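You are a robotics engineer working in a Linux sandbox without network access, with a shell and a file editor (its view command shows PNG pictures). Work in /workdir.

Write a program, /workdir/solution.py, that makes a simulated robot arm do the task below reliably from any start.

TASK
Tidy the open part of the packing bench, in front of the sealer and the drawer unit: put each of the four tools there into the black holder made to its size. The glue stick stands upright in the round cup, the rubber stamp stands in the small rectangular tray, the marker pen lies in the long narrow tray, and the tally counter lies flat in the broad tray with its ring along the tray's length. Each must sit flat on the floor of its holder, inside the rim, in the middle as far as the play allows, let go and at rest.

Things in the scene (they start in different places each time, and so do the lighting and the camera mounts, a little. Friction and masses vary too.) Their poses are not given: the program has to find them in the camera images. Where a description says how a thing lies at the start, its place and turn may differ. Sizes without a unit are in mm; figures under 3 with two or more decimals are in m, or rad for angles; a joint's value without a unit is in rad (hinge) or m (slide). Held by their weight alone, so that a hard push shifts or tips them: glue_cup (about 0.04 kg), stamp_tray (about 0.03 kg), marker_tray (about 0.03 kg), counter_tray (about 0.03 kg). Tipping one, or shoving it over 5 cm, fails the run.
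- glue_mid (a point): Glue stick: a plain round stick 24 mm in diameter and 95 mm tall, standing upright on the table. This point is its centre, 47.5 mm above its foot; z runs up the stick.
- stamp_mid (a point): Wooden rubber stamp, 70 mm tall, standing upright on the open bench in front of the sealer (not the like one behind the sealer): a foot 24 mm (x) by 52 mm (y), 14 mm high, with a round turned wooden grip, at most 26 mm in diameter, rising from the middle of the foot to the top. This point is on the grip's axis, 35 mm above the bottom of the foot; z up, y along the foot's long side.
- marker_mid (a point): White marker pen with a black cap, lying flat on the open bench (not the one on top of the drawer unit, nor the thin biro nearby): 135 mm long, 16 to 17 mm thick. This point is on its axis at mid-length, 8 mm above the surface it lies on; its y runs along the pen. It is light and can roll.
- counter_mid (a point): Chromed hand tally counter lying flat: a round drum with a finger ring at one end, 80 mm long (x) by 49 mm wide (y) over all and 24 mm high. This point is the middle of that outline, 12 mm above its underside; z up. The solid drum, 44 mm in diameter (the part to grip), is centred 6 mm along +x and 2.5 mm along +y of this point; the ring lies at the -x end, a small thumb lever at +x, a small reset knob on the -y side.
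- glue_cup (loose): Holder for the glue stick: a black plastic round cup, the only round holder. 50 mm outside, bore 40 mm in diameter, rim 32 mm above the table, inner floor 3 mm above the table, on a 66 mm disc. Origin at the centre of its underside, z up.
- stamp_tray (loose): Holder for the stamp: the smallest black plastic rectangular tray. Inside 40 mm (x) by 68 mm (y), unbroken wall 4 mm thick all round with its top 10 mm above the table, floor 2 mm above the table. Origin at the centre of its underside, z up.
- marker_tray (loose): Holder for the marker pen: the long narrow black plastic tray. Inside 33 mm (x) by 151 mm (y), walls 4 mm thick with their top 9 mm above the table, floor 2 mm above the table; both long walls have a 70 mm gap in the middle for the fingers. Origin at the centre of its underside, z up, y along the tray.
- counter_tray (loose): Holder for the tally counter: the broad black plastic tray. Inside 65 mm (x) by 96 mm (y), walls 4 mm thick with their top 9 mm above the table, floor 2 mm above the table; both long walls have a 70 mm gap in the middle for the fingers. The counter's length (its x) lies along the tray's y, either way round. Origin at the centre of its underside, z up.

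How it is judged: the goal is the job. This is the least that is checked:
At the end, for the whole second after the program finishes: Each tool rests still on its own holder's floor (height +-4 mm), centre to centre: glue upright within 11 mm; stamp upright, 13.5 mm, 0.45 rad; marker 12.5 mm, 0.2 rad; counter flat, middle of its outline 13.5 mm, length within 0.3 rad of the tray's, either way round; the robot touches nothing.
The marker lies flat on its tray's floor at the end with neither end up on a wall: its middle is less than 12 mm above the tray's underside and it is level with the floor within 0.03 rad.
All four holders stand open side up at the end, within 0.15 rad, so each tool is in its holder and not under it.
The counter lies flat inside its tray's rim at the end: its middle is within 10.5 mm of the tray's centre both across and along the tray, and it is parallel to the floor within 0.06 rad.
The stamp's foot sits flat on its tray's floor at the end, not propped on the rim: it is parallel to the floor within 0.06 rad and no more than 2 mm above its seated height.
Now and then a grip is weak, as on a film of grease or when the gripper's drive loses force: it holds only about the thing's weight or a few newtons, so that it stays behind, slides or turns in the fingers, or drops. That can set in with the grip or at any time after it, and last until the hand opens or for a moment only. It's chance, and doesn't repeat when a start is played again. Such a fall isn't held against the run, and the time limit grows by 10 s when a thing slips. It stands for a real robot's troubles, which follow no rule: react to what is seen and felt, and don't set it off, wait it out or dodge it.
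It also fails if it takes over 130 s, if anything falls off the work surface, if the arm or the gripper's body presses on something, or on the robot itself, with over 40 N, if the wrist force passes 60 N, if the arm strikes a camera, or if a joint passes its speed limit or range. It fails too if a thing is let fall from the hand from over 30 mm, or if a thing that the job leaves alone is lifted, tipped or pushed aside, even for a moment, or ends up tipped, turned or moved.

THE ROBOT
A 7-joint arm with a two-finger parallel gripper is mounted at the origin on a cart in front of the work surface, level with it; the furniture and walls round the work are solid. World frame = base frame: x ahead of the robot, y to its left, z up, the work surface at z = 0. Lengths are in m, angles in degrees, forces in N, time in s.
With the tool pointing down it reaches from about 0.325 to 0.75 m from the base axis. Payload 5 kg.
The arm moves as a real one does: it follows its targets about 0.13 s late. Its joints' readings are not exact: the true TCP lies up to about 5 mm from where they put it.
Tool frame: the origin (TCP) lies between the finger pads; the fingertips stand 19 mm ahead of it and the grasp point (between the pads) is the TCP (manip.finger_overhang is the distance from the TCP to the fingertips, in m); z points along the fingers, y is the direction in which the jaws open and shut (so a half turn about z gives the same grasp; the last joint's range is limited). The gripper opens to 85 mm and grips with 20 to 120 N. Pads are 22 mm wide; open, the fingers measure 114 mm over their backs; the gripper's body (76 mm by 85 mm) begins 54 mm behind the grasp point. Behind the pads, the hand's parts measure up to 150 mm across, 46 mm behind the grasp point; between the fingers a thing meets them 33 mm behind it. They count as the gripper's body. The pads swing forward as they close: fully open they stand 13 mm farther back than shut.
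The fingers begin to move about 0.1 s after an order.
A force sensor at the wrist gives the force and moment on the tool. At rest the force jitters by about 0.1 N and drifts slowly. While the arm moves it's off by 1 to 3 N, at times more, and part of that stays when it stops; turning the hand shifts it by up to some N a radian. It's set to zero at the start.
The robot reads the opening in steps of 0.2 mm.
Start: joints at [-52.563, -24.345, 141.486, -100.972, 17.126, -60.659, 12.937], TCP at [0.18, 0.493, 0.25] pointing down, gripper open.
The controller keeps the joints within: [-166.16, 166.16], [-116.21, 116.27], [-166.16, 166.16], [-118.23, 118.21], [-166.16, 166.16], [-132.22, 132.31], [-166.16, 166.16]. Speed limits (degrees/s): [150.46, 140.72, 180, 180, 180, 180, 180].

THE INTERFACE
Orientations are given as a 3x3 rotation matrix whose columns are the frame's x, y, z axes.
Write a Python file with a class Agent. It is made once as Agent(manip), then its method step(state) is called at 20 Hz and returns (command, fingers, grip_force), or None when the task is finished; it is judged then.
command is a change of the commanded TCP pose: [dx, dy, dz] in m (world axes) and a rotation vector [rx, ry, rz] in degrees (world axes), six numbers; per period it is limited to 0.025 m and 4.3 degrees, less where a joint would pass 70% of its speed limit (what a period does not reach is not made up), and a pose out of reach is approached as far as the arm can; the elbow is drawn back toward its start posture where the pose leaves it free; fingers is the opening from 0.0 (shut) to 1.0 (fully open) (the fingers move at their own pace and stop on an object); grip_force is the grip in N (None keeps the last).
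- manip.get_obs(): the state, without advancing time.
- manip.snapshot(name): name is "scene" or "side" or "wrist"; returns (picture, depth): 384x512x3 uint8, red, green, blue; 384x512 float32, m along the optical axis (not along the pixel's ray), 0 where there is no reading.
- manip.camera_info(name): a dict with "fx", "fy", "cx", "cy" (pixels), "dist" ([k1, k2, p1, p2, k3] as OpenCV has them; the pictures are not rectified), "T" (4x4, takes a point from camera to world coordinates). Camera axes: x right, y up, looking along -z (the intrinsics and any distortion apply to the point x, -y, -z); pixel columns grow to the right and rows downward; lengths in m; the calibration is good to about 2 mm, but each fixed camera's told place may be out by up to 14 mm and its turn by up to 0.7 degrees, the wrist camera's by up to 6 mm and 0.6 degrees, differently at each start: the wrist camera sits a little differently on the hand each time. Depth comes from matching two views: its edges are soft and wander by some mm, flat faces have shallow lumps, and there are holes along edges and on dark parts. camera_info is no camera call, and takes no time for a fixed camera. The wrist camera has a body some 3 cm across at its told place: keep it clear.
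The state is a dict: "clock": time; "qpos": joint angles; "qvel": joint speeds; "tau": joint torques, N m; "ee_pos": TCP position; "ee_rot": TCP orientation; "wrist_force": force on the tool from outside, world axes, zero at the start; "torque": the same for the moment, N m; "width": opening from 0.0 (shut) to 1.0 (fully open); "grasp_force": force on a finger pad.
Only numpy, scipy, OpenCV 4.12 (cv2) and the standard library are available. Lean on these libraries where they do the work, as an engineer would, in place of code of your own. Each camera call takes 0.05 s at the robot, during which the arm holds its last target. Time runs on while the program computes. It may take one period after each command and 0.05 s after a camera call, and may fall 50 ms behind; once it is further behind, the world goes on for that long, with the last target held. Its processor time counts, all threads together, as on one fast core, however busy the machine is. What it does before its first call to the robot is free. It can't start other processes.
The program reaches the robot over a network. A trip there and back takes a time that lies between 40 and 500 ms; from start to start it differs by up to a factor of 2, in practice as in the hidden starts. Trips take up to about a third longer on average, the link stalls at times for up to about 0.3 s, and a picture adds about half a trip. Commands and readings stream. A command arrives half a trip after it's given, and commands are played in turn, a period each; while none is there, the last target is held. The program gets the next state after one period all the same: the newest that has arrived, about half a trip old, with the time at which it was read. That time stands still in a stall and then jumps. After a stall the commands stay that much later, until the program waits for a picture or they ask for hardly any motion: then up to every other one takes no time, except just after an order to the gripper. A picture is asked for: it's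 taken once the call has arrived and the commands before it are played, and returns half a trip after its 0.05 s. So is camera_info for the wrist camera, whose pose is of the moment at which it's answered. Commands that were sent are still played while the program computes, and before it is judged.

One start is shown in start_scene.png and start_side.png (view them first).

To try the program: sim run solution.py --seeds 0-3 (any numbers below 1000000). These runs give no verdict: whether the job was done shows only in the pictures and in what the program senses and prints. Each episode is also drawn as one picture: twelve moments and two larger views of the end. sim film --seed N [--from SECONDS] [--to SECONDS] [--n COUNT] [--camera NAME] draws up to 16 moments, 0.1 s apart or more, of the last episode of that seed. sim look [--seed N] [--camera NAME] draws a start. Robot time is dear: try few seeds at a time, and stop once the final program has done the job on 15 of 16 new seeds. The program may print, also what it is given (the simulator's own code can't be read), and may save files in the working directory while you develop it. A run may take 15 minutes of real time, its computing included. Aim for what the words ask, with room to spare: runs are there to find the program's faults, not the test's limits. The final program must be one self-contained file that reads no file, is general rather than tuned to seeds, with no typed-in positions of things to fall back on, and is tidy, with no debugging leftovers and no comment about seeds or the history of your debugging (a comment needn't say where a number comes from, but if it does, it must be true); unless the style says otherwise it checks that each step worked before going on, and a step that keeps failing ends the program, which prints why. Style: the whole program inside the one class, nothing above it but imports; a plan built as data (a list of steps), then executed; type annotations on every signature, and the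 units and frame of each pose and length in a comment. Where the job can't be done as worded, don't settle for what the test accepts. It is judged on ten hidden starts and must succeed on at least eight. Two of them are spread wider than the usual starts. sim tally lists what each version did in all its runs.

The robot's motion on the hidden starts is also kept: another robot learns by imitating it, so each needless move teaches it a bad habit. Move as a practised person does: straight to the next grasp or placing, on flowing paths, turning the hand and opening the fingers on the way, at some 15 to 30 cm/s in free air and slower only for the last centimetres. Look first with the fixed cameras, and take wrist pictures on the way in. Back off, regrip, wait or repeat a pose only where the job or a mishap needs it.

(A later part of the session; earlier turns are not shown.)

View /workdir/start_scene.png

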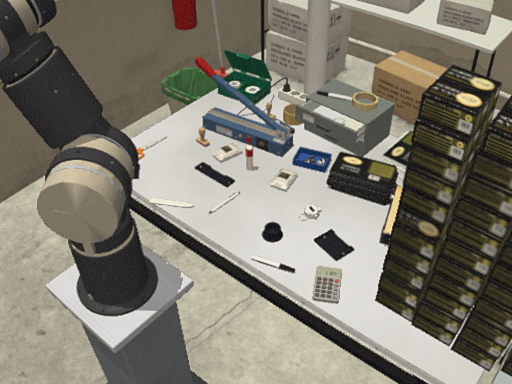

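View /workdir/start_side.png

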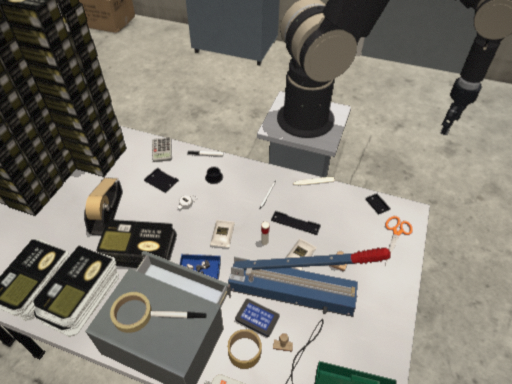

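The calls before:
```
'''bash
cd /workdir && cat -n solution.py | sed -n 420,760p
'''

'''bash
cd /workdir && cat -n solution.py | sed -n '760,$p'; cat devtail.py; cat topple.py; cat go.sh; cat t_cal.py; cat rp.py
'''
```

```text
   420	        """
   421	        back = (self.target[:3, 3] - goal[:3, 3]) * [1, 1, 0]
   422	        back *= min(1.0, 0.035 / max(np.linalg.norm(back), 1e-6))
   423	        ahead = np.cross(self.UP, goal[:3, 1])
   424	        lifts, shares, shifts = np.array(list(itertools.product(
   425	            np.arange(0, 0.09, 0.015), (1.0, 0.0), np.arange(-0.12, 0.121, 0.015)))).T
   426	        offsets = rise + np.outer(lifts, self.UP) + np.outer(shares, back) + np.outer(shifts, ahead)
   427	        options = self._shifted(goal, offsets)
   428	        rows, _ = self._pixels(self.lens, goal @ self.mount, subject - offsets[:, None])
   429	        cost = (self._arm_cost(options) + 8 * lifts + 6 * np.abs(shifts) + 0.2 * (1 - shares)
   430	                + 0.03 * np.maximum(45 - rows.min(1), 0) + 0.03 * np.maximum(rows.mean(1) - 205, 0)
   431	                + 50 * np.maximum(self._overlap(options, self._hull(self.STROKE), 0.02) + self.HEADROOM, 0))
   432	        return options[cost.argmin()]
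   433	
   434	    def _way_out(self, tool: Tool, hand: np.ndarray) -> np.ndarray:
   435	        """Offset (world, m) that takes the open fingers of `hand` (world) clear above the tool."""
   436	        top = self._apply(tool.pose, tool.skin)[:, 2].max()
   437	        tips = self._apply(hand, self._fingertips(tool.width))[:, 2].min()
   438	        direction = self.UP - hand[:3, 2]
   439	        return direction / direction[2] * (max(top - tips, 0.0) + self.CLEARANCE)
   440	
   441	    def _rim_depth(self, tool: Tool) -> np.ndarray:
   442	        """Offset (world, m) that lifts a seated tool clear of its holder's rim."""
   443	        depth = tool.holder.outline[-1][0] - tool.holder.floor - self.RELEASE_GAP
   444	        return (depth + self.CLEARANCE) * self.UP
   445	
   446	    # ------------------------------------------------------------------ choosing grasps
   447	
   448	    def _choose_grasp(self, tool: Tool) -> np.ndarray:
   449	        """The hand pose (world) to pick the tool up with.
   450	
   451	        If no one grasp will do for both picking and seating, as when a tool has toppled, it also
   452	        sets a stopover on the bench.
   453	        """
   454	        seats, tool.stopover = self._seats(tool), None
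   455	        cost, grasp, _ = self._best_grasp(tool, tool.pose, seats)
   456	        if cost > 15:
   457	            for stops in self._stopovers(tool):
   458	                first, other, stop = self._best_grasp(tool, tool.pose, stops)
   459	                total = first + min(self._best_grasp(tool, stop, seats)[0], 30) + 8
   460	                if total < cost:
   461	                    cost, grasp, tool.stopover = total, other, stop
   462	        self.last_cost = cost
   463	        return grasp
   464	
   465	    def _best_grasp(self, tool: Tool, pose: np.ndarray,
   466	                    ends: np.ndarray) -> tuple[float, np.ndarray, np.ndarray]:
   467	        """Cost, hand pose and end of the easiest way from `pose` to one of `ends` (all in world)."""
   468	        grasps = self._grasps(tool, pose)
   469	        cost = self._pose_cost(grasps, tool.width + 0.022) + self._turn_cost(self.target, grasps)
   470	        best = np.argsort(cost)[:150]
   471	        grasps, cost = grasps[best], cost[best, None]
   472	        placings = ends[None] @ (np.linalg.inv(pose) @ grasps)[:, None]
   473	        cost = cost + self._pose_cost(placings.reshape(-1, 4, 4), tool.width + 0.016).reshape(len(best), -1)
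   474	        cost += 0.5 * self._turn_cost(grasps[:, None], placings)
   475	        grasp, end = np.unravel_index(cost.argmin(), cost.shape)
   476	        return cost.min(), grasps[grasp], ends[end]
   477	
   478	    def _choose_placing(self, tool: Tool) -> np.ndarray:
   479	        """The hand pose (world) that puts the tool down as it is now held."""
   480	        ends = self._seats(tool) if tool.stopover is None else tool.stopover[None]
   481	        placings = ends @ np.linalg.inv(self.held)
   482	        cost = self._pose_cost(placings, tool.width + 0.016) + self._turn_cost(self.target, placings)
   483	        return placings[cost.argmin()]
   484	
   485	    def _grasps(self, tool: Tool, pose: np.ndarray) -> np.ndarray:
   486	        """Hand poses (world) that grip the tool at `pose`, upright or leaning about the jaws' axis."""
   487	        jaws = tool.jaws @ pose[:3, :3].T
   488	        jaws = jaws[np.abs(jaws[:, 2]) < 0.3]
   489	        if not len(jaws):
   490	            raise self.Setback("it lies so that the fingers cannot get round it")
   491	        level = np.cross(jaws, -self.UP)
   492	        level /= np.linalg.norm(level, axis=1, keepdims=True)
   493	        upright = np.stack([level, jaws, np.cross(level, jaws)], axis=2)
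   494	        leans = Rotation.from_euler("y", np.arange(-60, 61, 5), degrees=True).as_matrix()
   495	        turns = (upright[:, None] @ leans[None]).reshape(-1, 3, 3)
   496	        # A leaning pad reaches deepest near its lower edge, so the grip point goes toward that.
   497	        grips = self._apply(pose, tool.grip) + 0.008 * turns[:, 2:, 0] * turns[:, :, 0]
   498	        bottom = max(self._apply(pose, tool.skin)[:, 2].min(), 0.0)
   499	        tips = grips[:, 2] + (turns[:, 2] @ self._fingertips(tool.width).T).min(1)
   500	        back = np.maximum(bottom + tool.tip_gap - tips, 0) / -turns[:, 2, 2]
   501	        return self._pose(turns, grips - back[:, None] * turns[:, :, 2])
   502	
   503	    def _seats(self, tool: Tool) -> np.ndarray:
   504	        """Tool poses (world) at which it may be let go in the middle of its holder."""
   505	        return tool.holder.pose @ self._resting(tool, tool.seats, tool.holder.floor * self.UP)
   506	
   507	    def _stopovers(self, tool: Tool) -> list[np.ndarray]:
   508	        """Sets of tool poses (world) on a free spot within easy reach: the right way up at any
   509	        yaw, or, if it has toppled, lying across the arm's reach so that the hand can lean."""
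   510	        occupied = self.relief > 0
   511	        for other in self.tools.values():
   512	            occupied[self._cells(self._footprint(other.holder))] = True
   513	        room = np.minimum(ndimage.distance_transform_edt(~occupied) * self.CELL, 0.085)
   514	        places = self.MAP_ORIGIN + self.CELL * np.moveaxis(np.indices(self.MAP_SHAPE), 0, -1)
   515	        easy = (np.abs(np.linalg.norm(places, axis=2) - 0.54) < 0.07) & (np.abs(places[..., 1]) < 0.3)
   516	        merit = easy * (1 + room - 0.05 * np.linalg.norm(places - tool.pose[:2, 3], axis=2))
   517	        spot = np.append(places[np.unravel_index(merit.argmax(), merit.shape)], 0)
   518	        options = [Rotation.from_euler("z", np.arange(0, 360, 15), degrees=True).as_matrix()]
   519	        if abs(tool.pose[2, 2]) < 0.5 and tool.name != "marker":
   520	            outward = np.arctan2(spot[1], spot[0]) - np.arctan2(tool.pose[1, 2], tool.pose[0, 2])
   521	            options += [Rotation.from_euler("z", [outward + side * np.pi / 2]).as_matrix() @ tool.pose[:3, :3]
   522	                        for side in (-1, 1)]
   523	        return [self._resting(tool, turns, spot) for turns in options]
   524	
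   525	    def _resting(self, tool: Tool, turns: np.ndarray, floor: np.ndarray) -> np.ndarray:
   526	        """Tool poses with the given rotations, just clear above the point `floor` (m) of that frame."""
   527	        heights = self.RELEASE_GAP - (turns[:, 2] @ tool.skin.T).min(1)
   528	        return self._pose(turns, floor + np.outer(heights, self.UP))
   529	
   530	    def _pose_cost(self, hands: np.ndarray, opening: float) -> np.ndarray:
   531	        """Cost of working at each hand pose (world): lean, strain on the arm, nearness to things."""
   532	        lean = np.arccos(np.clip(-hands[:, 2, 2], -1, 1))
   533	        cost = np.full(len(hands), 1000.0) + lean
   534	        usable = lean < np.radians(66)
   535	        hands, hull = hands[usable], self._hull(opening, loaded=False)
   536	        lowest = (hands[:, 2, :3] @ hull.T).min(1) + hands[:, 2, 3]
   537	        cost[usable] = (self._arm_cost(hands) + 1.5 * lean[usable] + 4 * lean[usable] ** 2
   538	                        + 10 * np.abs(hands[:, 2, 1]) ** 2
   539	                        + 3000 * np.maximum(0.002 - lowest, 0)
   540	                        + 500 * np.maximum(self._overlap(hands, hull, 0.008), 0)
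   541	                        + 30 * np.maximum(self._overlap(hands, hull, 0.024), 0))
   542	        return cost
   543	
   544	    def _turn_cost(self, start: np.ndarray, end: np.ndarray) -> np.ndarray:
   545	        """Cost of turning the hand between poses (world)."""
   546	        return 0.8 * np.linalg.norm(self._attitude(end) - self._attitude(start), axis=-1)
   547	
   548	    def _arm_cost(self, hands: np.ndarray) -> np.ndarray:
   549	        """How hard each hand pose (world) is for the arm.
   550	
   551	        Solves the inverse kinematics in the start posture's branch for several elbow swings
   552	        (joint 3) and charges for swinging the elbow and for joints near their limits.
   553	        """
   554	        q3 = np.radians([158, 148, 138, 128, 118])[None]
   555	        wrist = self._wrist(hands) - self.SHOULDER_HEIGHT * self.UP
   556	        q5 = np.radians(50)
   557	        for _ in range(4):  # the wrist's offset turns with joint 5, so iterate on that joint
   558	            side = self.ELBOW_OFFSET + self.WRIST_OFFSET * np.cos(q5)
   559	            forearm = np.hypot(self.FOREARM, self.WRIST_OFFSET * np.sin(q5))
   560	            fixed = (self.SHOULDER_OFFSET ** 2 + self.UPPER_ARM ** 2 + forearm ** 2 + side ** 2
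   561	                     + 2 * self.SHOULDER_OFFSET * side * np.cos(q3))
   562	            a, b = 2 * forearm * self.UPPER_ARM, 2 * forearm * self.SHOULDER_OFFSET * np.sin(q3)
   563	            stretch = ((wrist ** 2).sum(1)[:, None] - fixed) / np.hypot(a, b)
   564	            fold = np.arctan2(b, a) + np.arccos(np.clip(stretch, -1, 1))
   565	            x = forearm * np.sin(fold) * np.cos(q3) - side * np.sin(q3)
   566	            y = forearm * np.sin(fold) * np.sin(q3) + side * np.cos(q3) + self.SHOULDER_OFFSET
   567	            z = self.UPPER_ARM + forearm * np.cos(fold)
   568	            height = wrist[:, 2:] / np.hypot(x, z)
   569	            q2 = -np.arctan2(x, z) - np.arccos(np.clip(height, -1, 1))
   570	            q1 = (np.arctan2(wrist[:, 1:2], wrist[:, :1]) - np.pi
   571	                  + np.arctan2(y, -(x * np.cos(q2) + z * np.sin(q2))))
   572	            q4 = -fold - np.arctan2(self.WRIST_OFFSET * np.sin(q5), self.FOREARM)
   573	            last = np.repeat(hands[:, None, :3, :3], q3.size, axis=1)  # into the forearm's frame
   574	            for angle, (i, j) in ((q1, (0, 1)), (q2, (2, 0)), (q3, (0, 1)), (-q4, (2, 0))):
   575	                cos, sin = np.cos(angle)[..., None], np.sin(angle)[..., None]
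   576	                last[:, :, i], last[:, :, j] = (cos * last[:, :, i] + sin * last[:, :, j],
   577	                                                cos * last[:, :, j] - sin * last[:, :, i])
   578	            q5 = np.arctan2(last[..., 1, 2], last[..., 0, 2])
   579	        q6 = -np.arccos(np.clip(last[..., 2, 2], -1, 1))
   580	        q7 = np.arctan2(-last[..., 2, 1], last[..., 2, 0])
   581	
   582	        def excess(joint: np.ndarray, low: float, high: float) -> np.ndarray:  # limits and result: degrees
   583	            return np.maximum(np.degrees(joint) - high, 0) + np.maximum(low - np.degrees(joint), 0)
   584	
   585	        arm = (1.3 * (q3.max() - q3) + 100 * np.maximum(np.abs(height) - 1, 0)
   586	               + excess(q1, -162, 0) + excess(q2, -95, 0) + excess(q4, -115, -30))
   587	        cost = arm + excess(q5, -140, 140) + 0.2 * excess(q6, -120, -20) + 0.3 * excess(q7, -135, 135)
   588	        folded = 0.25 * excess(q4[:, 0], -116, 0)  # joint 4 at its stop throws the elbow out abruptly
   589	        return cost[np.arange(len(cost)), arm.argmin(1)] + folded
   590	
   591	    def _hand_at(self, joints: np.ndarray) -> np.ndarray:
   592	        """Hand in the base frame at the given joint angles (degrees)."""
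   593	        links = [(self.SHOULDER_OFFSET, self.SHOULDER_HEIGHT), (0, 0), (self.ELBOW_OFFSET, self.UPPER_ARM),
   594	                 (0, 0), (self.WRIST_OFFSET, self.FOREARM), (0, 0), (0, self.WRIST_TO_TCP)]
   595	        hand = np.eye(4)
   596	        for axis, angle, (y, z) in zip("zyzyzyz", joints * [1, 1, 1, -1, 1, -1, 1], links):
   597	            turn = Rotation.from_euler(axis, angle, degrees=True).as_matrix()
   598	            hand = hand @ self._pose(turn, turn @ [0, y, z])
   599	        return hand @ np.diag([-1, -1, 1, 1])
   600	
   601	    def _wrist(self, hands: np.ndarray) -> np.ndarray:
   602	        """The wrist's centre (world, m) for hand poses (world)."""
   603	        return hands[:, :3, 3] - self.WRIST_TO_TCP * hands[:, :3, 2]
   604	
   605	    # ------------------------------------------------------------------ obstacles
   606	
   607	    def _fingertips(self, opening: float) -> np.ndarray:
   608	        """Corners of the fingertips at an opening (m): hand frame, m."""
   609	        reach = self.manip.finger_overhang - 0.013 * (opening / self.STROKE) ** 2.3
   610	        return np.array([(x, side * (opening / 2 + y), reach)
   611	                         for x in (-0.011, 0.011) for y in (0.0, 0.008) for side in (-1, 1)])
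   612	
   613	    def _hull(self, opening: float, loaded: bool = True) -> np.ndarray:
   614	        """Points over the hand, its camera, the wrist and any load: hand frame, m."""
   615	        load = self.load if loaded else None
   616	        half = (load.width if load else opening) / 2
   617	        sections = [  # centre x, centre y, z, half size x, half size y
   618	            (0, 0, -0.010, 0.011, half + 0.015), (0, 0, -0.030, 0.015, half + 0.022),
   619	            (0, 0, -0.046, 0.020, half + 0.033), (0, 0, -0.054, 0.038, 0.043),
   620	            (0, 0, -0.070, 0.020, 0.072), (0.082, -0.012, -0.105, 0.018, 0.018),
   621	            (0, 0, -0.180, 0.045, 0.045), (0, 0, -0.300, 0.070, 0.070)]
   622	        parts = [[(x + i * dx, y + j * dy, z) for i in (-1, 0, 1) for j in (-1, 0, 1) if j or z < -0.05]
   623	                 for x, y, z, dx, dy in sections]
   624	        parts.append(self._fingertips(2 * half))
   625	        if load:
   626	            parts.append(self._apply(self.held, load.skin[:60]))
   627	        return np.concatenate(parts)
   628	
   629	    def _footprint(self, holder: Holder) -> np.ndarray:
   630	        """Points (world, m) over the bench under a holder."""
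   631	        _, x, y, _ = holder.outline[0]
   632	        return self._apply(holder.pose, np.mgrid[-x:x:4j, -y:y:8j, 0:1].reshape(3, -1).T)
   633	
   634	    def _overlap(self, hands: np.ndarray, hull: np.ndarray, margin: float) -> np.ndarray:
   635	        """How deep (m) the hull dips below the top of things within `margin` (m) sideways."""
   636	        size = 2 * round(margin / self.CELL) + 1
   637	        tops = cv2.dilate(self.relief, cv2.getStructuringElement(cv2.MORPH_ELLIPSE, (size, size)))
   638	        tops[tops == 0] = -1
   639	        points = hull @ hands[:, :3, :3].transpose(0, 2, 1) + hands[:, None, :3, 3]
   640	        return (tops[self._cells(points)] - points[..., 2]).max(1)
   641	
   642	    def _cells(self, points: np.ndarray) -> tuple[np.ndarray, np.ndarray]:
   643	        """Map rows and columns of points (world, m)."""
   644	        return tuple(np.clip(((points[..., i] - self.MAP_ORIGIN[i]) / self.CELL + 0.5).astype(int),
   645	                             0, self.MAP_SHAPE[i] - 1) for i in (0, 1))
   646	
   647	    def _paint(self, heights: np.ndarray, points: np.ndarray) -> None:
   648	        """Raises a top-down map to the points (world, m)."""
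   649	        np.maximum.at(heights, self._cells(points), points[:, 2].astype(np.float32))
   650	
   651	    def _erase(self, tool: Tool, margin: float) -> None:
   652	        """Takes the tool, and `margin` (m) round it, off the obstacle map."""
   653	        points = self._apply(tool.pose, tool.skin)
   654	        outside = np.ones(self.MAP_SHAPE, np.uint8)
   655	        outside[self._cells(points)] = 0
   656	        near = cv2.distanceTransform(outside, cv2.DIST_L2, 3) * self.CELL <= margin
   657	        self.relief[near & (self.relief < points[:, 2].max() + 0.015)] = 0
   658	
   659	    def _map(self, view: View, tool: Tool, pose: np.ndarray) -> None:
   660	        """Renews the obstacle map where a wrist picture sees, leaving out the tool at `pose` (world)."""
   661	        points = view.points[::2, ::2][(view.sharp & ~view.fingers)[::2, ::2]]
   662	        points = points[self._distance(tool, pose, points) > 0.009]
   663	        seen = np.full(self.MAP_SHAPE, -1, np.float32)
   664	        self._paint(seen, points)
   665	        renewed = (seen > -1) & ((self.relief < 0.12) | (seen > self.relief))
   666	        self.relief[renewed] = np.where(seen > 0.004, seen, 0)[renewed]
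   667	
   668	    # ------------------------------------------------------------------ pictures
   669	
   670	    def _view(self, name: str, picture: tuple[np.ndarray, np.ndarray], lens: dict[str, Any],
   671	              camera: np.ndarray) -> View:
   672	        """A picture with its depth turned into points; `camera` is the camera in world."""
   673	        rgb, depth = picture
   674	        if name not in self.rays:
   675	            pixels = np.indices(depth.shape, np.float32)[::-1].reshape(2, -1).T[:, None]
   676	            matrix = np.array([[lens["fx"], 0, lens["cx"]], [0, lens["fy"], lens["cy"]], [0, 0, 1]])
   677	            flat = cv2.undistortPoints(pixels, matrix, np.asarray(lens["dist"])).reshape(*depth.shape, 2)
   678	            self.rays[name] = np.dstack([flat[..., 0], -flat[..., 1], -np.ones_like(depth)])
   679	        depth = cv2.medianBlur(depth, 3)
   680	        valid = depth > 0
   681	        jump = cv2.morphologyEx(depth, cv2.MORPH_GRADIENT, np.ones((3, 3), np.uint8))
   682	        points = cv2.transform(self.rays[name] * depth[..., None], camera[:3])
   683	        return self.View(lens, camera, rgb, points, valid, valid & (jump < 8 * depth / lens["fx"]))
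   684	
   685	    def _level(self, view: View, pivot: np.ndarray, bands: tuple[float, ...]) -> float:
   686	        """Turns the view about `pivot` (world, m) and shifts it until the bench is at z = 0.
   687	
   688	        `bands` (m) narrow down which points count as bench. Returns the shift taken out, m.
   689	        """
   690	        points = view.points[::4, ::4][view.sharp[::4, ::4]].astype(float)
   691	        points = points[np.abs(points[:, 2]) < 2 * bands[0]] - pivot * [1, 1, 0]
   692	        if len(points) < 200:
   693	            raise self.Setback("the camera does not see the bench")
   694	        design = np.column_stack([points[:, :2], np.ones(len(points))])
   695	        plane = np.array([0, 0, np.median(points[:, 2])])
   696	        for band in bands:
   697	            near = np.abs(points[:, 2] - design @ plane) < band
   698	            plane = np.linalg.lstsq(design[near], points[near, 2], rcond=None)[0]
   699	        turn = Rotation.from_rotvec([-plane[1], plane[0], 0]).as_matrix()
   700	        fix = self._pose(turn, pivot - turn @ pivot - plane[2] * self.UP)
   701	        view.camera, view.points = fix @ view.camera, cv2.transform(view.points, fix[:3])
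   702	        return plane[2]
   703	
   704	    def _calibrate_wrist_camera(self) -> None:
   705	        """Corrects the camera's told place on the hand by where it sees the open pads."""
   706	        self.lens = self.manip.camera_info("wrist")
   707	        self.mount = np.linalg.inv(self._measured_hand()) @ self.lens["T"]
   708	        view = self._view("wrist", self.manip.snapshot("wrist"), self.lens, self.mount)
   709	        points = view.points[view.valid & (view.points[..., 2] < 0.02)] * 1000  # hand frame, mm
   710	        face, side, heel = 42.7, 11.0, -31.75  # an open pad's inner face (y), side (x), back end (z)
   711	        error = np.zeros(3)
   712	
   713	        def middle(offsets: np.ndarray, band: float) -> float:  # mm
   714	            offsets = offsets[np.abs(offsets) < band]
   715	            if len(offsets) < 10:
   716	                raise self.Setback("the wrist camera does not see the finger pads")
   717	            return np.median(offsets)
   718	
   719	        for band in (9, 4, 1.5):
   720	            x, y, z = (points - error).T
   721	            on_face = (np.abs(x + 2) < 6) & (np.abs(z + 15) < 7)
   722	            error[1] += (middle(y[on_face] - face, band) + middle(y[on_face] + face, band)) / 2
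   723	            on_pad = np.abs(np.abs(points[:, 1] - error[1]) - face - 3.3) < 2
   724	            error[0] += middle(x[on_pad & (np.abs(z + 15) < 7)] - side, band)
   725	            error[2] += middle(z[on_pad & (np.abs(points[:, 0] - error[0] - 5.5) < 3.5)] - heel, band)
   726	        self.mount[:3, 3] -= error / 1000
   727	
   728	    def _look(self, settle: int = 2) -> Motion:
   729	        """Takes a wrist picture after `settle` periods and returns it, levelled on the bench."""
   730	        for _ in range(settle):
   731	            yield np.zeros(6)
   732	        picture = self.manip.snapshot("wrist")
   733	        self.state = self.manip.get_obs()
   734	        return self._wrist_view(picture)
   735	
   736	    def _wrist_view(self, picture: tuple[np.ndarray, np.ndarray]) -> View:
   737	        """Interprets a wrist picture taken in the present state."""
   738	        if np.linalg.norm((self._measured_hand() - self.target)[:3, 3]) > 0.008:  # the arm fell short
   739	            self.target = self._measured_hand()
   740	        joints = self.state["qpos"] - self.PICTURE_AGE * self.state["qvel"]
   741	        hand = self._shifted(self._hand_at(joints), -self.bench_z * self.UP)
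   742	        view = self._view("wrist", picture, self.lens, hand @ self.mount)
   743	        shift = self._level(view, hand[:3, 3], (0.008, 0.004, 0.002, 0.0012))
   744	        self.bench_z += shift
   745	        self.target[2, 3] -= shift
   746	        view.hand = self._shifted(hand, -shift * self.UP)
   747	        x, y, z = cv2.split(cv2.transform(view.points, np.linalg.inv(view.hand)[:3]))
   748	        beside = (np.abs(y) > self._width() / 2 - 0.001) & (np.abs(y) < self._width() / 2 + 0.018)
   749	        pads = beside & (np.abs(x) < 0.015) & (z < self._fingertips(self._width())[0, 2] + 0.002)
   750	        links = (np.abs(x) < 0.03) & (np.abs(y) < 0.085) & (z < -0.016 - 0.012 * (np.abs(y) < 0.014))
   751	        view.fingers = self._grown(view.valid & (pads | links), 3)
   752	        brightness = cv2.max(cv2.max(*cv2.split(view.rgb)[:2]), view.rgb[..., 2])
   753	        bench = ~self._grown(~view.sharp | (np.abs(view.points[..., 2]) > 0.0012), 2)
   754	        shadow, light = np.percentile(brightness[bench], (2, 95))
   755	        view.shade = np.float32(brightness / min(0.72 * shadow, 0.46 * light))
   756	        return view
   757	
   758	    @staticmethod
   759	    def _pixels(lens: dict[str, Any], camera: np.ndarray, points: np.ndarray) -> np.ndarray:
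   760	        """Row and column at which a camera (pose in world) shows points (world, m)."""
```

```text
   760	        """Row and column at which a camera (pose in world) shows points (world, m)."""
   761	        local = (points - camera[:3, 3]) @ camera[:3, :3]
   762	        x, y = -local[..., 0] / local[..., 2], local[..., 1] / local[..., 2]
   763	        r2, (k1, k2, _, _, k3) = x * x + y * y, lens["dist"]
   764	        scale = 1 + r2 * (k1 + r2 * (k2 + r2 * k3))
   765	        return np.stack([lens["fy"] * y * scale + lens["cy"], lens["fx"] * x * scale + lens["cx"]])
   766	
   767	    # ------------------------------------------------------------------ the rough layout
   768	
   769	    def _survey(self) -> None:
   770	        """Finds every tool and holder, roughly, and maps the obstacles with the fixed cameras."""
   771	        views = []
   772	        for camera in ("scene", "side"):
   773	            lens = self.manip.camera_info(camera)
   774	            view = self._view(camera, self.manip.snapshot(camera), lens, np.array(lens["T"]))
   775	            self._level(view, view.camera[:3, 3], (0.025, 0.012, 0.007, 0.005))
   776	            views.append((view, self._layers(view)))
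   777	            points = view.points[view.sharp]
   778	            on_bench = (points[:, 0] > 0.28) & (points[:, 2] > 0.018)
   779	            arm = np.linalg.norm(points[:, :2] - self.target[:2, 3], axis=1) < 0.2
   780	            arm |= (np.hypot(points[:, 0], points[:, 1]) < 0.55) & (points[:, 2] > 0.15)
   781	            self._paint(self.relief, points[on_bench & ~arm])
   782	        found, self.sightings = {}, {}
   783	        for name in self.stencils:  # the most distinctive first; a place is given out once
   784	            taken = [pose[:2, 3] for pose in found.values()]
   785	            self.sightings[name] = [self._match(name, view, layers, taken) for view, layers in views]
   786	            found[name] = self._merge(self.sightings[name])
   787	        stamp = self.tools["stamp"].skin[:300]
   788	        dial = np.mgrid[-0.014:0.014:11j, -0.014:0.014:11j, 0.024:1].reshape(3, -1).T
   789	        display = (np.abs(dial[:, 0]) < 0.005) & (np.abs(dial[:, 1]) < 0.012)
   790	        found["stamp"] = self._turned(found["stamp"], views, "wood", stamp + 0.035 * self.UP, np.ones(len(stamp)))
   791	        found["counter"] = self._turned(found["counter"], views, "dim", dial, display - display.mean())
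   792	        for name, tool in self.tools.items():
   793	            tool.holder.pose = found[name + " holder"]
   794	            tool.pose = self._shifted(found[name], -tool.skin[:, 2].min() * self.UP)
   795	            self._erase(tool, margin=0.045 if tool.pose[2, 3] > 0.02 else 0.01)
   796	        for tool in self.tools.values():
   797	            self._paint(self.relief, self._apply(tool.pose, tool.skin))
   798	
   799	    def _turned(self, pose: np.ndarray, views: list[tuple[View, dict[str, np.ndarray]]], layer: str,
   800	                marks: np.ndarray, weights: np.ndarray) -> np.ndarray:
   801	        """`pose` (world) at the yaw, up to a half turn, that best lays its marks (m) on a layer."""
   802	        turns = Rotation.from_euler("z", np.arange(0, 180, 10), degrees=True).as_matrix()
   803	        nudges = np.mgrid[-5:6, -5:6, 0:1].reshape(3, -1).T * self.CELL
   804	        points = (marks @ turns.transpose(0, 2, 1))[:, None] + nudges[:, None] + pose[:3, 3]
   805	        score = 0
   806	        for view, layers in views:
   807	            eye = view.camera[:3, 3]
   808	            cells = self._cells(eye + (points - eye) * eye[2] / (eye[2] - points[..., 2:]))
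   809	            score = score + (layers[layer][cells] @ weights).max(1)
   810	        return self._pose(turns[score.argmax()], pose[:3, 3])
   811	
   812	    def _merge(self, sightings: list[tuple[float, np.ndarray]]) -> np.ndarray:
   813	        """The better of two (score, pose in world) sightings; their mean place if they agree."""
   814	        (score, pose), (other_score, other) = sightings
   815	        if other_score > score:
   816	            (score, pose), (other_score, other) = (other_score, other), (score, pose)
   817	        if other_score > 0.7 * score and np.linalg.norm(pose[:2, 3] - other[:2, 3]) < 0.045:
   818	            pose[:2, 3] = (pose[:2, 3] + other[:2, 3]) / 2
   819	        return pose
   820	
   821	    def _layers(self, view: View) -> dict[str, np.ndarray]:
   822	        """What the view shows along its line of sight to each map cell, as evidence up to 1."""
   823	        cells = np.dstack([*np.indices(self.MAP_SHAPE), np.zeros(self.MAP_SHAPE)]) * self.CELL
   824	        rows, columns = self._pixels(view.lens, view.camera, cells + np.append(self.MAP_ORIGIN, 0)).astype(np.float32)
   825	        nearest = ndimage.distance_transform_edt(~view.valid, return_distances=False, return_indices=True)
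   826	        points = cv2.remap(view.points[tuple(nearest)], columns, rows, cv2.INTER_NEAREST,
   827	                           borderValue=(9, 9, 9))
   828	        colour = cv2.remap(view.rgb, columns, rows, cv2.INTER_LINEAR).astype(np.float32) + 1
   829	        height = points[..., 2]
   830	        colour /= np.median(colour[np.abs(height) < 0.005], axis=0)  # the bench becomes white
   831	        hue, saturation, value = cv2.split(cv2.cvtColor(colour, cv2.COLOR_RGB2HSV))  # hue in degrees
   832	        near = np.hypot(points[..., 0], points[..., 1]) < self.OUTER_REACH
   833	        low, black = (height > -0.012) & (height < 0.04), value < 0.46
   834	        ground = cv2.medianBlur(np.clip(height * 2000 + 128, 0, 255).astype(np.uint8), 21)
   835	        ground = np.clip((ground - 128.0) / 2000, -0.005, 0.005)  # the depth's lumps
   836	        raised = np.where(low, np.clip((height - ground) / 0.02, -0.2, 1), height > 0)
   837	        layers = {
   838	            "dark": low & black, "light": low & ~black, "blocked": ~low | ~near, "tall": height > 0.11,
   839	            "raised": raised, "dim": low * np.clip(1 - value, 0, 1), "bump": near & low & ~black & (raised > 0.6),
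   840	            "red": (near & ((hue < 14) | (hue > 340)) & (saturation > 0.15) & (value > 0.2)
   841	                    & (np.abs(height - 0.07) < 0.04)),
   842	            "wood": (near & (np.abs(hue - 33) < 13) & (np.abs(saturation - 0.38) < 0.18) & (value > 0.2)
   843	                     & (np.abs(height - 0.04) < 0.045)),
   844	            "orange": (np.abs(hue - 25) < 10) & (saturation > 0.56) & (value > 0.7)}
   845	        return {name: layer.astype(np.float32) for name, layer in layers.items()}
   846	
   847	    def _match(self, name: str, view: View, layers: dict[str, np.ndarray],
   848	               taken: list[np.ndarray]) -> tuple[float, np.ndarray]:
   849	        """Best score and pose (world, z = 0) of a thing's stencil, away from `taken` (world x, y)."""
   850	        stencil = self.stencils[name]
   851	        cells = np.argwhere(cv2.erode(layers[stencil.anchor], np.ones((2, 2))))
   852	        if len(cells) > 600:
   853	            cells = cells[cells.sum(1) % 2 == 0]
   854	        if not len(cells):
   855	            return -np.inf, np.eye(4)
   856	        score = 0
   857	        for layer, kernels in stencil.kernels.items():
   858	            padded = np.pad(layers[layer], kernels.shape[1] // 2, mode="edge")
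   859	            windows = np.lib.stride_tricks.sliding_window_view(padded, kernels.shape[1:])[tuple(cells.T)]
   860	            score = score + np.tensordot(windows, kernels, axes=([1, 2], [1, 2]))
   861	        places, eye = self.MAP_ORIGIN + self.CELL * cells, view.camera[:3, 3]
   862	        places += (eye[:2] - places) * stencil.height / eye[2]
   863	        for place in taken:
   864	            score[np.linalg.norm(places - place, axis=1) < 0.04] -= 1
   865	        cell, turn = np.unravel_index(score.argmax(), score.shape)
   866	        rotation = Rotation.from_euler("z", stencil.yaws[turn]).as_matrix()
   867	        return score.max(), self._pose(rotation, np.append(places[cell], 0) + stencil.middle * rotation[:, 1])
   868	
   869	    def _stencils(self) -> dict[str, Stencil]:
   870	        """How each thing looks from above in the layers of evidence."""
   871	        # A patch is (layer, weight, area, hole in it); an area is (centre y, half x, half y, radius), mm.
   872	        def tray(x: float, y: float) -> list[tuple]:
   873	            inside, edge, around = (0, x, y, 0), (0, x + 5, y + 5, 0), (0, x + 17, y + 17, 0)
   874	            return [("dark", 1, inside, None), ("light", -1, inside, None), ("raised", -0.4, inside, None),
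   875	                    ("dark", -1.5, around, edge), ("blocked", -0.3, around, edge)]
   876	
   877	        def disc(radius: float) -> tuple[float, float, float, float]:
   878	            return 0, radius, radius, radius
   879	
   880	        cap, barrel, pen, beside = (0, 6, 20, 0), (-67, 6, 42, 0), (-45, 14, 74, 0), (-45, 28, 84, 0)
   881	        designs = {  # height and middle (m), yaws (degrees), patches with the anchor's first
   882	            "glue": (0.075, 0, [0], [("red", 1, disc(14), None), ("tall", -2, disc(24), None)]),
   883	            "stamp": (0.032, 0, [0], [("wood", 3, disc(36), None), ("wood", -4, disc(76), disc(56)),
   884	                                      ("raised", 1, disc(36), None), ("orange", -6, disc(36), None),
   885	                                      ("tall", -1.5, disc(44), None)]),
   886	            "glue holder": (0.013, 0, [0], [
   887	                ("dark", 1, disc(32), None), ("light", -1, disc(32), None), ("raised", 0.8, disc(32), None),
   888	                ("dark", -2, disc(62), disc(48)), ("blocked", -1, disc(62), disc(48))]),
   889	            "marker holder": (0.004, 0, range(0, 180, 10), tray(20, 79)),
   890	            "counter holder": (0.004, 0, range(0, 180, 10), tray(36, 52)),
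   891	            "stamp holder": (0.005, 0, range(0, 180, 10), tray(24, 38)),
   892	            "counter": (0.02, 0, [0], [
   893	                ("bump", 0, disc(19), None), ("raised", 1, disc(19), None), ("raised", -1.8, disc(52), disc(36)),
   894	                ("dark", -0.8, disc(30), None), ("blocked", -2, disc(30), None), ("wood", -2, disc(30), None)]),
   895	            "marker": (0.009, -0.045, range(0, 360, 10), [
   896	                ("dark", 1, cap, None), ("dark", -1, barrel, None), ("dark", -3, beside, pen),
   897	                ("raised", 1.2, barrel, None), ("raised", -1.2, beside, pen), ("blocked", -2, pen, None)])}
   898	        stencils = {}
   899	        for name, (height, middle, yaws, patches) in designs.items():
   900	            size = int(max(np.hypot(x, abs(centre) + y) for _, _, (centre, x, y, _), _ in patches)
   901	                       / (1000 * self.CELL)) + 1
   902	            grid = np.moveaxis(np.mgrid[-size:size + 1, -size:size + 1], 0, -1) * self.CELL * 1000
   903	            yaws = np.radians(list(yaws))
   904	            local = grid[None] @ Rotation.from_euler("z", yaws).as_matrix()[:, None, :2, :2]
   905	            kernels = {}
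   906	            for layer, weight, area, hole in patches:
   907	                inside = self._rounded_box(local - [0, area[0]], *area[1:]) <= 0
   908	                if hole:
   909	                    inside &= self._rounded_box(local - [0, hole[0]], *hole[1:]) > 0
   910	                share = inside / inside.sum((1, 2), keepdims=True)
   911	                kernels[layer] = kernels.get(layer, 0) + np.float32(weight * share)
   912	            stencils[name] = self.Stencil(patches[0][0], height, middle, yaws, kernels)
   913	        return stencils
   914	
   915	    # ------------------------------------------------------------------ measuring with the wrist camera
   916	
   917	    def _tool_pixels(self, tool: Tool, view: View, above: float) -> np.ndarray:
   918	        """Pixels higher than `above` (world, m) that show neither the hand nor a holder."""
   919	        height = view.points[..., 2]
   920	        grey = view.rgb[..., 0] < 1.25 * view.rgb[..., 2] + 3
   921	        plastic = (view.shade < 1) & grey & (height < (0.012 if tool.name == "marker" else 0.036))
   922	        if tool.name == "counter":
   923	            plastic &= np.abs(height - 0.025) > 0.003  # its display is black too
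   924	        return view.valid & (height > above) & ~view.fingers & ~self._grown(plastic, 1)
   925	
   926	    def _find_tool(self, tool: Tool, view: View) -> bool:
   927	        """Looks for the tool lying in any of its ways; updates its pose if found."""
   928	        mask = self._tool_pixels(tool, view, 0.0016)
   929	        solid = cv2.morphologyEx(np.uint8(mask & (view.points[..., 2] > 0.006)), cv2.MORPH_CLOSE,
   930	                                 np.ones((7, 7), np.uint8))
   931	        count, labels, stats, _ = cv2.connectedComponentsWithStats(solid)
   932	        blobs = [view.points[(labels == i) & view.sharp] for i in range(1, count) if stats[i, 4] > 200]
   933	        centres = np.array([np.median(blob, axis=0) for blob in blobs if len(blob) > 80]).reshape(-1, 3)
   934	        yaws = Rotation.from_euler("z", np.arange(0, 360, 10), degrees=True).as_matrix()
   935	        for centre in centres[np.argsort(np.linalg.norm(centres[:, :2] - tool.pose[:2, 3], axis=1))][:6]:
   936	            reach = np.linalg.norm(tool.skin[:, :2] if tool.name == "counter" else tool.skin, axis=1).max()
   937	            offsets = view.points[..., :2] - centre[:2].astype(np.float32)
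   938	            near = mask & (cv2.magnitude(offsets[..., 0], offsets[..., 1]) < reach + 0.02)
   939	            pieces = cv2.connectedComponents(np.uint8(self._grown(near, 3)))[1]
   940	            own = labels[near & (labels > 0)]
   941	            row, column = np.unravel_index(
   942	                np.where(near, np.abs(view.points - centre.astype(np.float32)).sum(2), 9).argmin(), near.shape)
   943	            blob = near & (pieces == pieces[row, column])
   944	            for rest in tool.rests:
   945	                skin = tool.skin @ rest.T
   946	                upper = skin[skin[:, 2] > 0].mean(0) * [1, 1, 0]
   947	                turns = yaws @ rest
   948	                places = np.append(centre[:2], -skin[:, 2].min()) - yaws @ upper
   949	                nudges = 0.006 * np.array(list(itertools.product((-1, 0, 1), (-1, 0, 1), (0,))))
   950	                guesses = self._pose(np.repeat(turns, 9, 0), (places[:, None] + nudges).reshape(-1, 3))
   951	                pose, score = self._fit_tool(tool, view, blob, guesses, free=[0, 1, 5])
   952	                if 0.3 < score < 0.75:
   953	                    pose, score = self._fit_tool(tool, view, blob, pose[None], free=range(6))
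   954	                if score > 0.7 and self._apply(pose, tool.skin)[:, 2].min() > -0.003:
   955	                    tool.pose = self._canonical(tool, pose, view, blob)
   956	                    return True
   957	        return False
   958	
   959	    def _find_in_hand(self, tool: Tool, view: View) -> bool:
< truncated lines 201-362 >
...bs(distance(edge, place)) < 0.002)
  1122	        support = np.linalg.svd(fit.jac[:-3, :2] * scale, compute_uv=False).min() ** 2  # edge points
  1123	        self.last_holder = (fitting, support, place, start)
  1124	        if fitting < 0.7 or support < 8:
  1125	            return None
  1126	        return self._pose(Rotation.from_euler("z", place[2]).as_matrix(), np.append(place[:2], 0))
  1127	
  1128	    # ------------------------------------------------------------------ the things
  1129	
  1130	    def _catalogue(self) -> dict[str, Tool]:
  1131	        """The four tools with their shapes, grips and holders."""
  1132	        def turns(axes: str, *angles: Any) -> np.ndarray:  # degrees, about fixed axes
  1133	            return Rotation.from_euler(axes, list(itertools.product(*angles)), degrees=True).as_matrix()
  1134	
  1135	        def tray(x: float, y: float, wall: float, gap: float) -> Agent.Holder:  # outer half sizes, m
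  1136	            return self.Holder([(z, x, y, 0.0) for z in (0.0, 0.002, wall)], 0.002, gap)
  1137	
  1138	        cup = self.Holder([(z, r, r, r) for z, r in ((0.0, 0.033), (0.003, 0.033), (0.032, 0.025))], 0.003, 0.0)
  1139	        all_round = turns("z", range(0, 360, 15))[:, :, 0]
  1140	        tools = [
  1141	            self.Tool("glue", cup, 0.024, np.array([0, 0, 0.033]), all_round, 0.003, 2,
  1142	                      turns("x", (0, 90)), turns("z", range(0, 360, 15))),
  1143	            self.Tool("stamp", tray(0.024, 0.038, 0.010, 0.0), 0.025, np.array([0, 0, 0.018]), all_round,
  1144	                      0.003, None, np.concatenate([turns("y", (0, 90)), turns("x", (104,))]),
  1145	                      turns("z", (0, 180))),
  1146	            self.Tool("marker", tray(0.0205, 0.0795, 0.009, 0.035), 0.0165, np.zeros(3),
  1147	                      turns("yz", (-14, -7, 0, 7, 14), (0, 180))[:, :, 0], 0.003, 1,
  1148	                      turns("z", (0,)), turns("yz", range(-28, 29, 7), (0, 180))),
  1149	            self.Tool("counter", tray(0.0365, 0.052, 0.009, 0.035), 0.044, np.array([0.006, 0.0025, 0.002]),
  1150	                      turns("z", (46, 134, 226, 314))[:, :, 0], 0.005, None,
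  1151	                      turns("x", (0, 180)), turns("xz", (0, 180), (90, 270)))]
  1152	        for tool in tools:
  1153	            solid = self._solid(tool.name)
  1154	            tool.distance = np.where(solid, 0.5 - ndimage.distance_transform_edt(solid),
  1155	                                     ndimage.distance_transform_edt(~solid) - 0.5) / 1000
  1156	            surface = np.argwhere(solid & ~ndimage.binary_erosion(solid))
  1157	            surface = np.random.default_rng(0).permutation(surface)[:1500].astype(float)
  1158	            slopes = np.stack([axis[tuple(surface.T.astype(int))] for axis in np.gradient(tool.distance)], 1)
  1159	            surface += 0.5 * slopes / np.maximum(np.abs(slopes).max(1, keepdims=True), 1e-9)
  1160	            tool.skin = (surface - (np.array(solid.shape) - 1) / 2) / 1000
  1161	        return {tool.name: tool for tool in tools}
  1162	
  1163	    @staticmethod
  1164	    def _solid(name: str) -> np.ndarray:
  1165	        """A tool's body in 1 mm voxels centred on the tool frame; the figures are in mm."""
  1166	        size = {"glue": (64, 64, 135), "stamp": (64, 92, 110), "marker": (56, 175, 56),
  1167	                "counter": (120, 89, 64)}[name]
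  1168	        x, y, z = np.meshgrid(*[np.arange(n) - (n - 1) / 2 for n in size], indexing="ij")
  1169	        if name == "glue":
  1170	            return (np.hypot(x, y) < np.where(z > 15, 12, 11)) & (np.abs(z) < 47.5)
  1171	        if name == "stamp":
  1172	            grip = np.interp(z + 35, (14, 26, 40, 52, 60, 66, 70), (6.5, 6.5, 9.5, 12.3, 12, 10.3, 4))
  1173	            return (np.abs(z) < 35) & ((np.hypot(x, y) < grip) | (np.abs(x) < 12) & (np.abs(y) < 26) & (z < -21))
  1174	        if name == "marker":
  1175	            return (np.hypot(x, z) < 8.2) & (np.abs(y) < 67.5)
  1176	        x, y = x - 6, y - 2.5
  1177	        drum = (np.hypot(x, y) < 21.7) & (np.abs(z) < 12)
  1178	        ring = np.hypot(np.hypot(x + 30.5, y) - 14, z + 10.5) < 1.7
  1179	        lever = (x > 0) & (x < 34) & (np.abs(y) < 6) & (np.abs(z + 2) < 3)
  1180	        knob = (y < 0) & (y > -27) & (np.hypot(x, z) < 5)
  1181	        return drum | ring | lever | knob
  1182	
  1183	    def _distance(self, tool: Tool, poses: np.ndarray, points: np.ndarray) -> np.ndarray:
  1184	        """Signed distance (m) of points (world, m) from the tool at one or more poses (world)."""
  1185	        local = (points - poses[..., None, :3, 3]) @ poses[..., :3, :3]
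  1186	        voxels = local * 1000 + (np.array(tool.distance.shape) - 1) / 2
  1187	        return ndimage.map_coordinates(tool.distance, np.moveaxis(voxels, -1, 0), order=1, mode="nearest")
  1188	
  1189	    # ------------------------------------------------------------------ geometry
  1190	
  1191	    def _measured_hand(self) -> np.ndarray:
  1192	        """Hand in world by the latest joint readings."""
  1193	        return self._pose(self.state["ee_rot"], self.state["ee_pos"] - self.bench_z * self.UP)
  1194	
  1195	    def _width(self) -> float:
  1196	        """The measured opening, m."""
  1197	        return self.state["width"] * self.STROKE
  1198	
  1199	    @staticmethod
  1200	    def _attitude(hands: np.ndarray) -> np.ndarray:
  1201	        """Lean about world x and y, and yaw, of hand poses (world).
  1202	
  1203	        The yaw is within half a turn of the hand's bearing from the base, as the last joint needs.
  1204	        """
  1205	        z, x = hands[..., :3, 2], hands[..., :3, 0]
  1206	        sine = np.maximum(np.hypot(z[..., 0], z[..., 1]), 1e-9)
  1207	        lean = np.stack([z[..., 1], -z[..., 0]], -1) * (np.arctan2(sine, -z[..., 2]) / sine)[..., None]
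  1208	        level = x[..., :2] + z[..., :2] * (x[..., 2] / np.maximum(1 - z[..., 2], 1e-9))[..., None]
  1209	        bearing = np.arctan2(hands[..., 1, 3], hands[..., 0, 3])
  1210	        yaw = bearing + (np.arctan2(level[..., 1], level[..., 0]) - bearing + np.pi) % (2 * np.pi) - np.pi
  1211	        return np.concatenate([lean, yaw[..., None]], -1)
  1212	
  1213	    @staticmethod
  1214	    def _hand_rotation(attitude: np.ndarray) -> np.ndarray:
  1215	        """The inverse of _attitude: rotation matrices, hand in world."""
  1216	        lean = Rotation.from_rotvec(attitude * [1, 1, 0])
  1217	        return (lean * Rotation.from_rotvec(attitude * [0, 0, 1])).as_matrix() * [1, -1, -1]
  1218	
  1219	    @staticmethod
  1220	    def _pose(rotation: np.ndarray, position: np.ndarray) -> np.ndarray:
  1221	        """Poses from rotation matrices and positions (m)."""
  1222	        pose = np.zeros(rotation.shape[:-2] + (4, 4))
  1223	        pose[..., :3, :3], pose[..., :3, 3], pose[..., 3, 3] = rotation, position, 1
  1224	        return pose
  1225	
  1226	    def _shifted(self, pose: np.ndarray, offset: np.ndarray) -> np.ndarray:
  1227	        """A pose (world) moved by one or more offsets (world, m)."""
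  1228	        return self._pose(np.broadcast_to(pose[:3, :3], offset.shape[:-1] + (3, 3)), pose[:3, 3] + offset)
  1229	
  1230	    @staticmethod
  1231	    def _apply(poses: np.ndarray, points: np.ndarray) -> np.ndarray:
  1232	        """Points (m) taken from the frame of one or more poses into the frame above."""
  1233	        moved = points @ np.swapaxes(poses[..., :3, :3], -1, -2)
  1234	        return moved + (poses[:3, 3] if poses.ndim == 2 else poses[:, None, :3, 3])
  1235	
  1236	    @staticmethod
  1237	    def _rounded_box(points: np.ndarray, half_x: float, half_y: float, radius: float) -> np.ndarray:
  1238	        """Signed distance of 2D points from a centred rectangle with round corners, in their unit."""
  1239	        x, y = np.abs(points[..., 0]) - half_x + radius, np.abs(points[..., 1]) - half_y + radius
  1240	        return np.hypot(np.maximum(x, 0), np.maximum(y, 0)) + np.minimum(np.maximum(x, y), 0) - radius
  1241	
  1242	    @staticmethod
  1243	    def _grown(mask: np.ndarray, pixels: int) -> np.ndarray:
  1244	        """A mask grown by some pixels all round."""
  1245	        return cv2.dilate(np.uint8(mask), np.ones((2 * pixels + 1,) * 2, np.uint8)) > 0


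import pickle as _pk, time as _time, os as _os
_Base = Agent
class Agent(_Base):
    def __init__(s, manip):
        class M:
            finger_overhang = manip.finger_overhang
            def snapshot(_, n):
                r = manip.snapshot(n); s.pics.append((n, r, manip.get_obs())); return r
            def camera_info(_, n):
                r = manip.camera_info(n); s.infos[n] = r; return r
            def get_obs(_): return manip.get_obs()
        s.pics, s.infos, s.log, s.ev = [], {}, [], []
        np.set_printoptions(precision=1, suppress=True, linewidth=200)
        super().__init__(M())
    def step(s, st):
        try: r = super().step(st)
        except Exception:
            import traceback; print(traceback.format_exc()); r = None
        if s.load and s.log and abs(st['grasp_force'] - s.log[-1][0]['grasp_force']) > 3: s._p('    ~force %.1f -> %.1f w %.1f z %.0f' % (s.log[-1][0]['grasp_force'], st['grasp_force'], st['width'] * 85, st['ee_pos'][2] * 1000))
        s.log.append((st, s.target.copy(), s.opening, s.bench_z))
        if r is None: s._save()
        return r
    def _note(s, kind, tool):
        s.ev.append((kind, tool.name, len(s.pics) - 1, tool.pose.copy(), tool.holder.pose.copy(), s.held.copy(), s.bench_z, s.relief.copy(), s.target.copy()))
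    def _p(s, *a): print('%5.1f' % s.state['clock'], *a)
    def _find_tool(s, tool, view):
        s._note('tool', tool); old = tool.pose.copy(); ok = super()._find_tool(tool, view)
        s._p('find', tool.name, ok, tool.pose[:3, 3] * 1000, 'moved', (tool.pose - old)[:2, 3] * 1000, 'zz %.2f' % tool.pose[2, 2], 'dyaw %.0f' % ((np.degrees(np.arctan2(tool.pose[1,0],tool.pose[0,0])-np.arctan2(old[1,0],old[0,0]))+90)%180-90), 'fit %.2f %.2f' % s.last_fit[1:3], 'lag', (view.hand - s.target)[:3, 3] * 1000); return ok
    def _find_in_hand(s, tool, view):
        s._note('hand', tool); old = s.held.copy(); ok = super()._find_in_hand(tool, view)
        s._p('  held', ok, (s.held - old)[:3, 3] * 1000, Rotation.from_matrix(s.held[:3, :3] @ old[:3, :3].T).as_rotvec(degrees=True), 'fit %.2f %.2f' % s.last_fit[1:3], 'w %.1f' % (s._width() * 1000), 'lag', (view.hand - s.target)[:3, 3] * 1000); return ok
    def _find_holder(s, tool, view, guess=None):
        s.last_holder = (0, 0); old = tool.holder.pose.copy(); ok = super()._find_holder(tool, view, guess)
        s._p('  holder', ok, tool.holder.pose[:2, 3] * 1000, 'moved', (tool.holder.pose - old)[:2, 3] * 1000, '%.2f %d' % s.last_holder[:2]); return ok
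    def _seat_fault(s, tool, view):
        s._note('seat', tool); s.last_seat = (0, np.zeros(3), 0, 0); r = super()._seat_fault(tool, view); a = s.last_seat
        s._p('  seat %.2f' % a[0], a[1] * 1000, 'tilt %.3f twist %.3f' % a[2:], 'lean %.0f' % np.degrees(np.arccos(-s.target[2, 2])), 'q', s.state['qpos'].round(), 'lag', (view.hand - s.target)[:3, 3] * 1000); return r
    def _choose_grasp(s, tool):
        g = super()._choose_grasp(tool)
        if s.last_cost > 6: s._p('  grasp cost %.1f lean %.0f stopover %s' % (s.last_cost, np.degrees(np.arccos(-g[2, 2])), None if tool.stopover is None else (tool.stopover[:3, 3] * 1000, tool.stopover[2, 2])))
        return g
    def _save(s):
        if not hasattr(s, 'k'):
            for s.k in range(1000):
                try: open('/workdir/runs/r%03d.pkl' % s.k, 'xb').close(); break
                except FileExistsError: pass
            print('saved r%03d' % s.k)
        _pk.dump(dict(pics=s.pics, infos=s.infos, log=s.log, ev=s.ev), open('/workdir/runs/r%03d.pkl' % s.k, 'wb'))
    def _line_up(s, path):
        s.last_gate = None
        try: yield from super()._line_up(path)
        finally:
            if s.last_gate: s._p('    gate held', s.last_gate[0] + 1, s.last_gate[1] * 1000, s.state['qpos'].round())
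    def _carry(s, tool):
        s.carries = getattr(s, 'carries', []) + [tool.name]
        if s.carries.count(tool.name) > 1: s._save()
        yield from super()._carry(tool)
    def _pick(s, tool):
        yield from super()._pick(tool)
        s.toppled = getattr(s, 'toppled', [])
        if tool.name in ('glue', 'stamp') and tool.name not in s.toppled:
            s.toppled.append(tool.name); best = None
            for ang in (-42, 42):
                g = s.target @ s._pose(Rotation.from_euler('y', ang, degrees=True).as_matrix(), np.zeros(3))
                g[2, 3] += 0.012 - s._apply(g @ s.held, tool.skin)[:, 2].min()
                c = s._pose_cost(g[None], 0.05)[0]
                if best is None or c < best[0]: best = (c, g)
            s.exit = 0.005 * s.UP
            yield from s._move(best[1])
            for _ in range(5): yield np.zeros(6)
            s.load = None; s.opening = 0.085
            for _ in range(16): yield np.zeros(6)
            tool.dropped = True; s.exit = 0.04 * s.UP
            raise s.Setback('DEV topple')
    def _place(s, tool):
        s._save()
        yield from super()._place(tool)
cd /workdir; cat solution.py devtail.py > dev.py; sim run dev.py --seeds $1
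from rp import *
rng=np.random.default_rng(0);E=[]
fs=sorted(glob.glob('runs/r*.pkl'));ds=[]
for f in fs:
    d=pickle.load(open(f,'rb'));ds.append((d['pics'][2][1],d['infos']['wrist'],d['log'][0][0]))
for f in sorted(glob.glob('data/cap*.pkl')):
    d=pickle.load(open(f,'rb'));ds.append((*d['wrist'],d['st']))
for pic,c,st in ds:
    a.state=st;m.d=dict(pics=[('wrist',pic)],infos=dict(wrist=c));a._calibrate_wrist_camera();ref=a.mount.copy();H=a._measured_hand();err=(np.linalg.inv(H)@c['T']-ref)[:3,3];E.append(err);w=0
    for i in range(30):
        v=rng.normal(size=3);v*=.008/np.linalg.norm(v);X=ref.copy();X[:3,3]+=v;m.d['infos']['wrist']={**c,'T':H@X}
        try: a._calibrate_wrist_camera();w=max(w,np.abs(a.mount-ref).max())
        except a.Setback: w=9
    print(err*1000,'worst %.2f'%(w*1000))
print(np.unique(np.round(E,4),axis=0).mean(0)*1000)
import sys,time
from lib import *
from solution import Agent
np.set_printoptions(precision=1,suppress=True,linewidth=200)
class M:
    finger_overhang=.019
    def snapshot(s,n): return [p for p in s.d['pics'] if p[0]==n][0][1]
    def camera_info(s,n): return s.d['infos'][n]
m=M();a=Agent(m)
def load(k):
    m.d=d=pickle.load(open('runs/r%03d.pkl'%k,'rb'));a.bench_z=0;a.state=d['log'][0][0];a.target=a._measured_hand();a.rays={};a.relief=a.relief*0;a.load=None;a._survey();a._calibrate_wrist_camera();return d
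def at(d,e):
    kind,n,i,tp,hp,held,bz,rel,tg=e;T=a.tools[n];T.pose=tp.copy();T.holder.pose=hp.copy();a.held=held.copy();a.bench_z=bz;a.relief=rel.copy();a.state=d['pics'][i][2];a.target=tg.copy()
    a.load=T if kind=='hand' else None
    return T,a._wrist_view(d['pics'][i][1])
```

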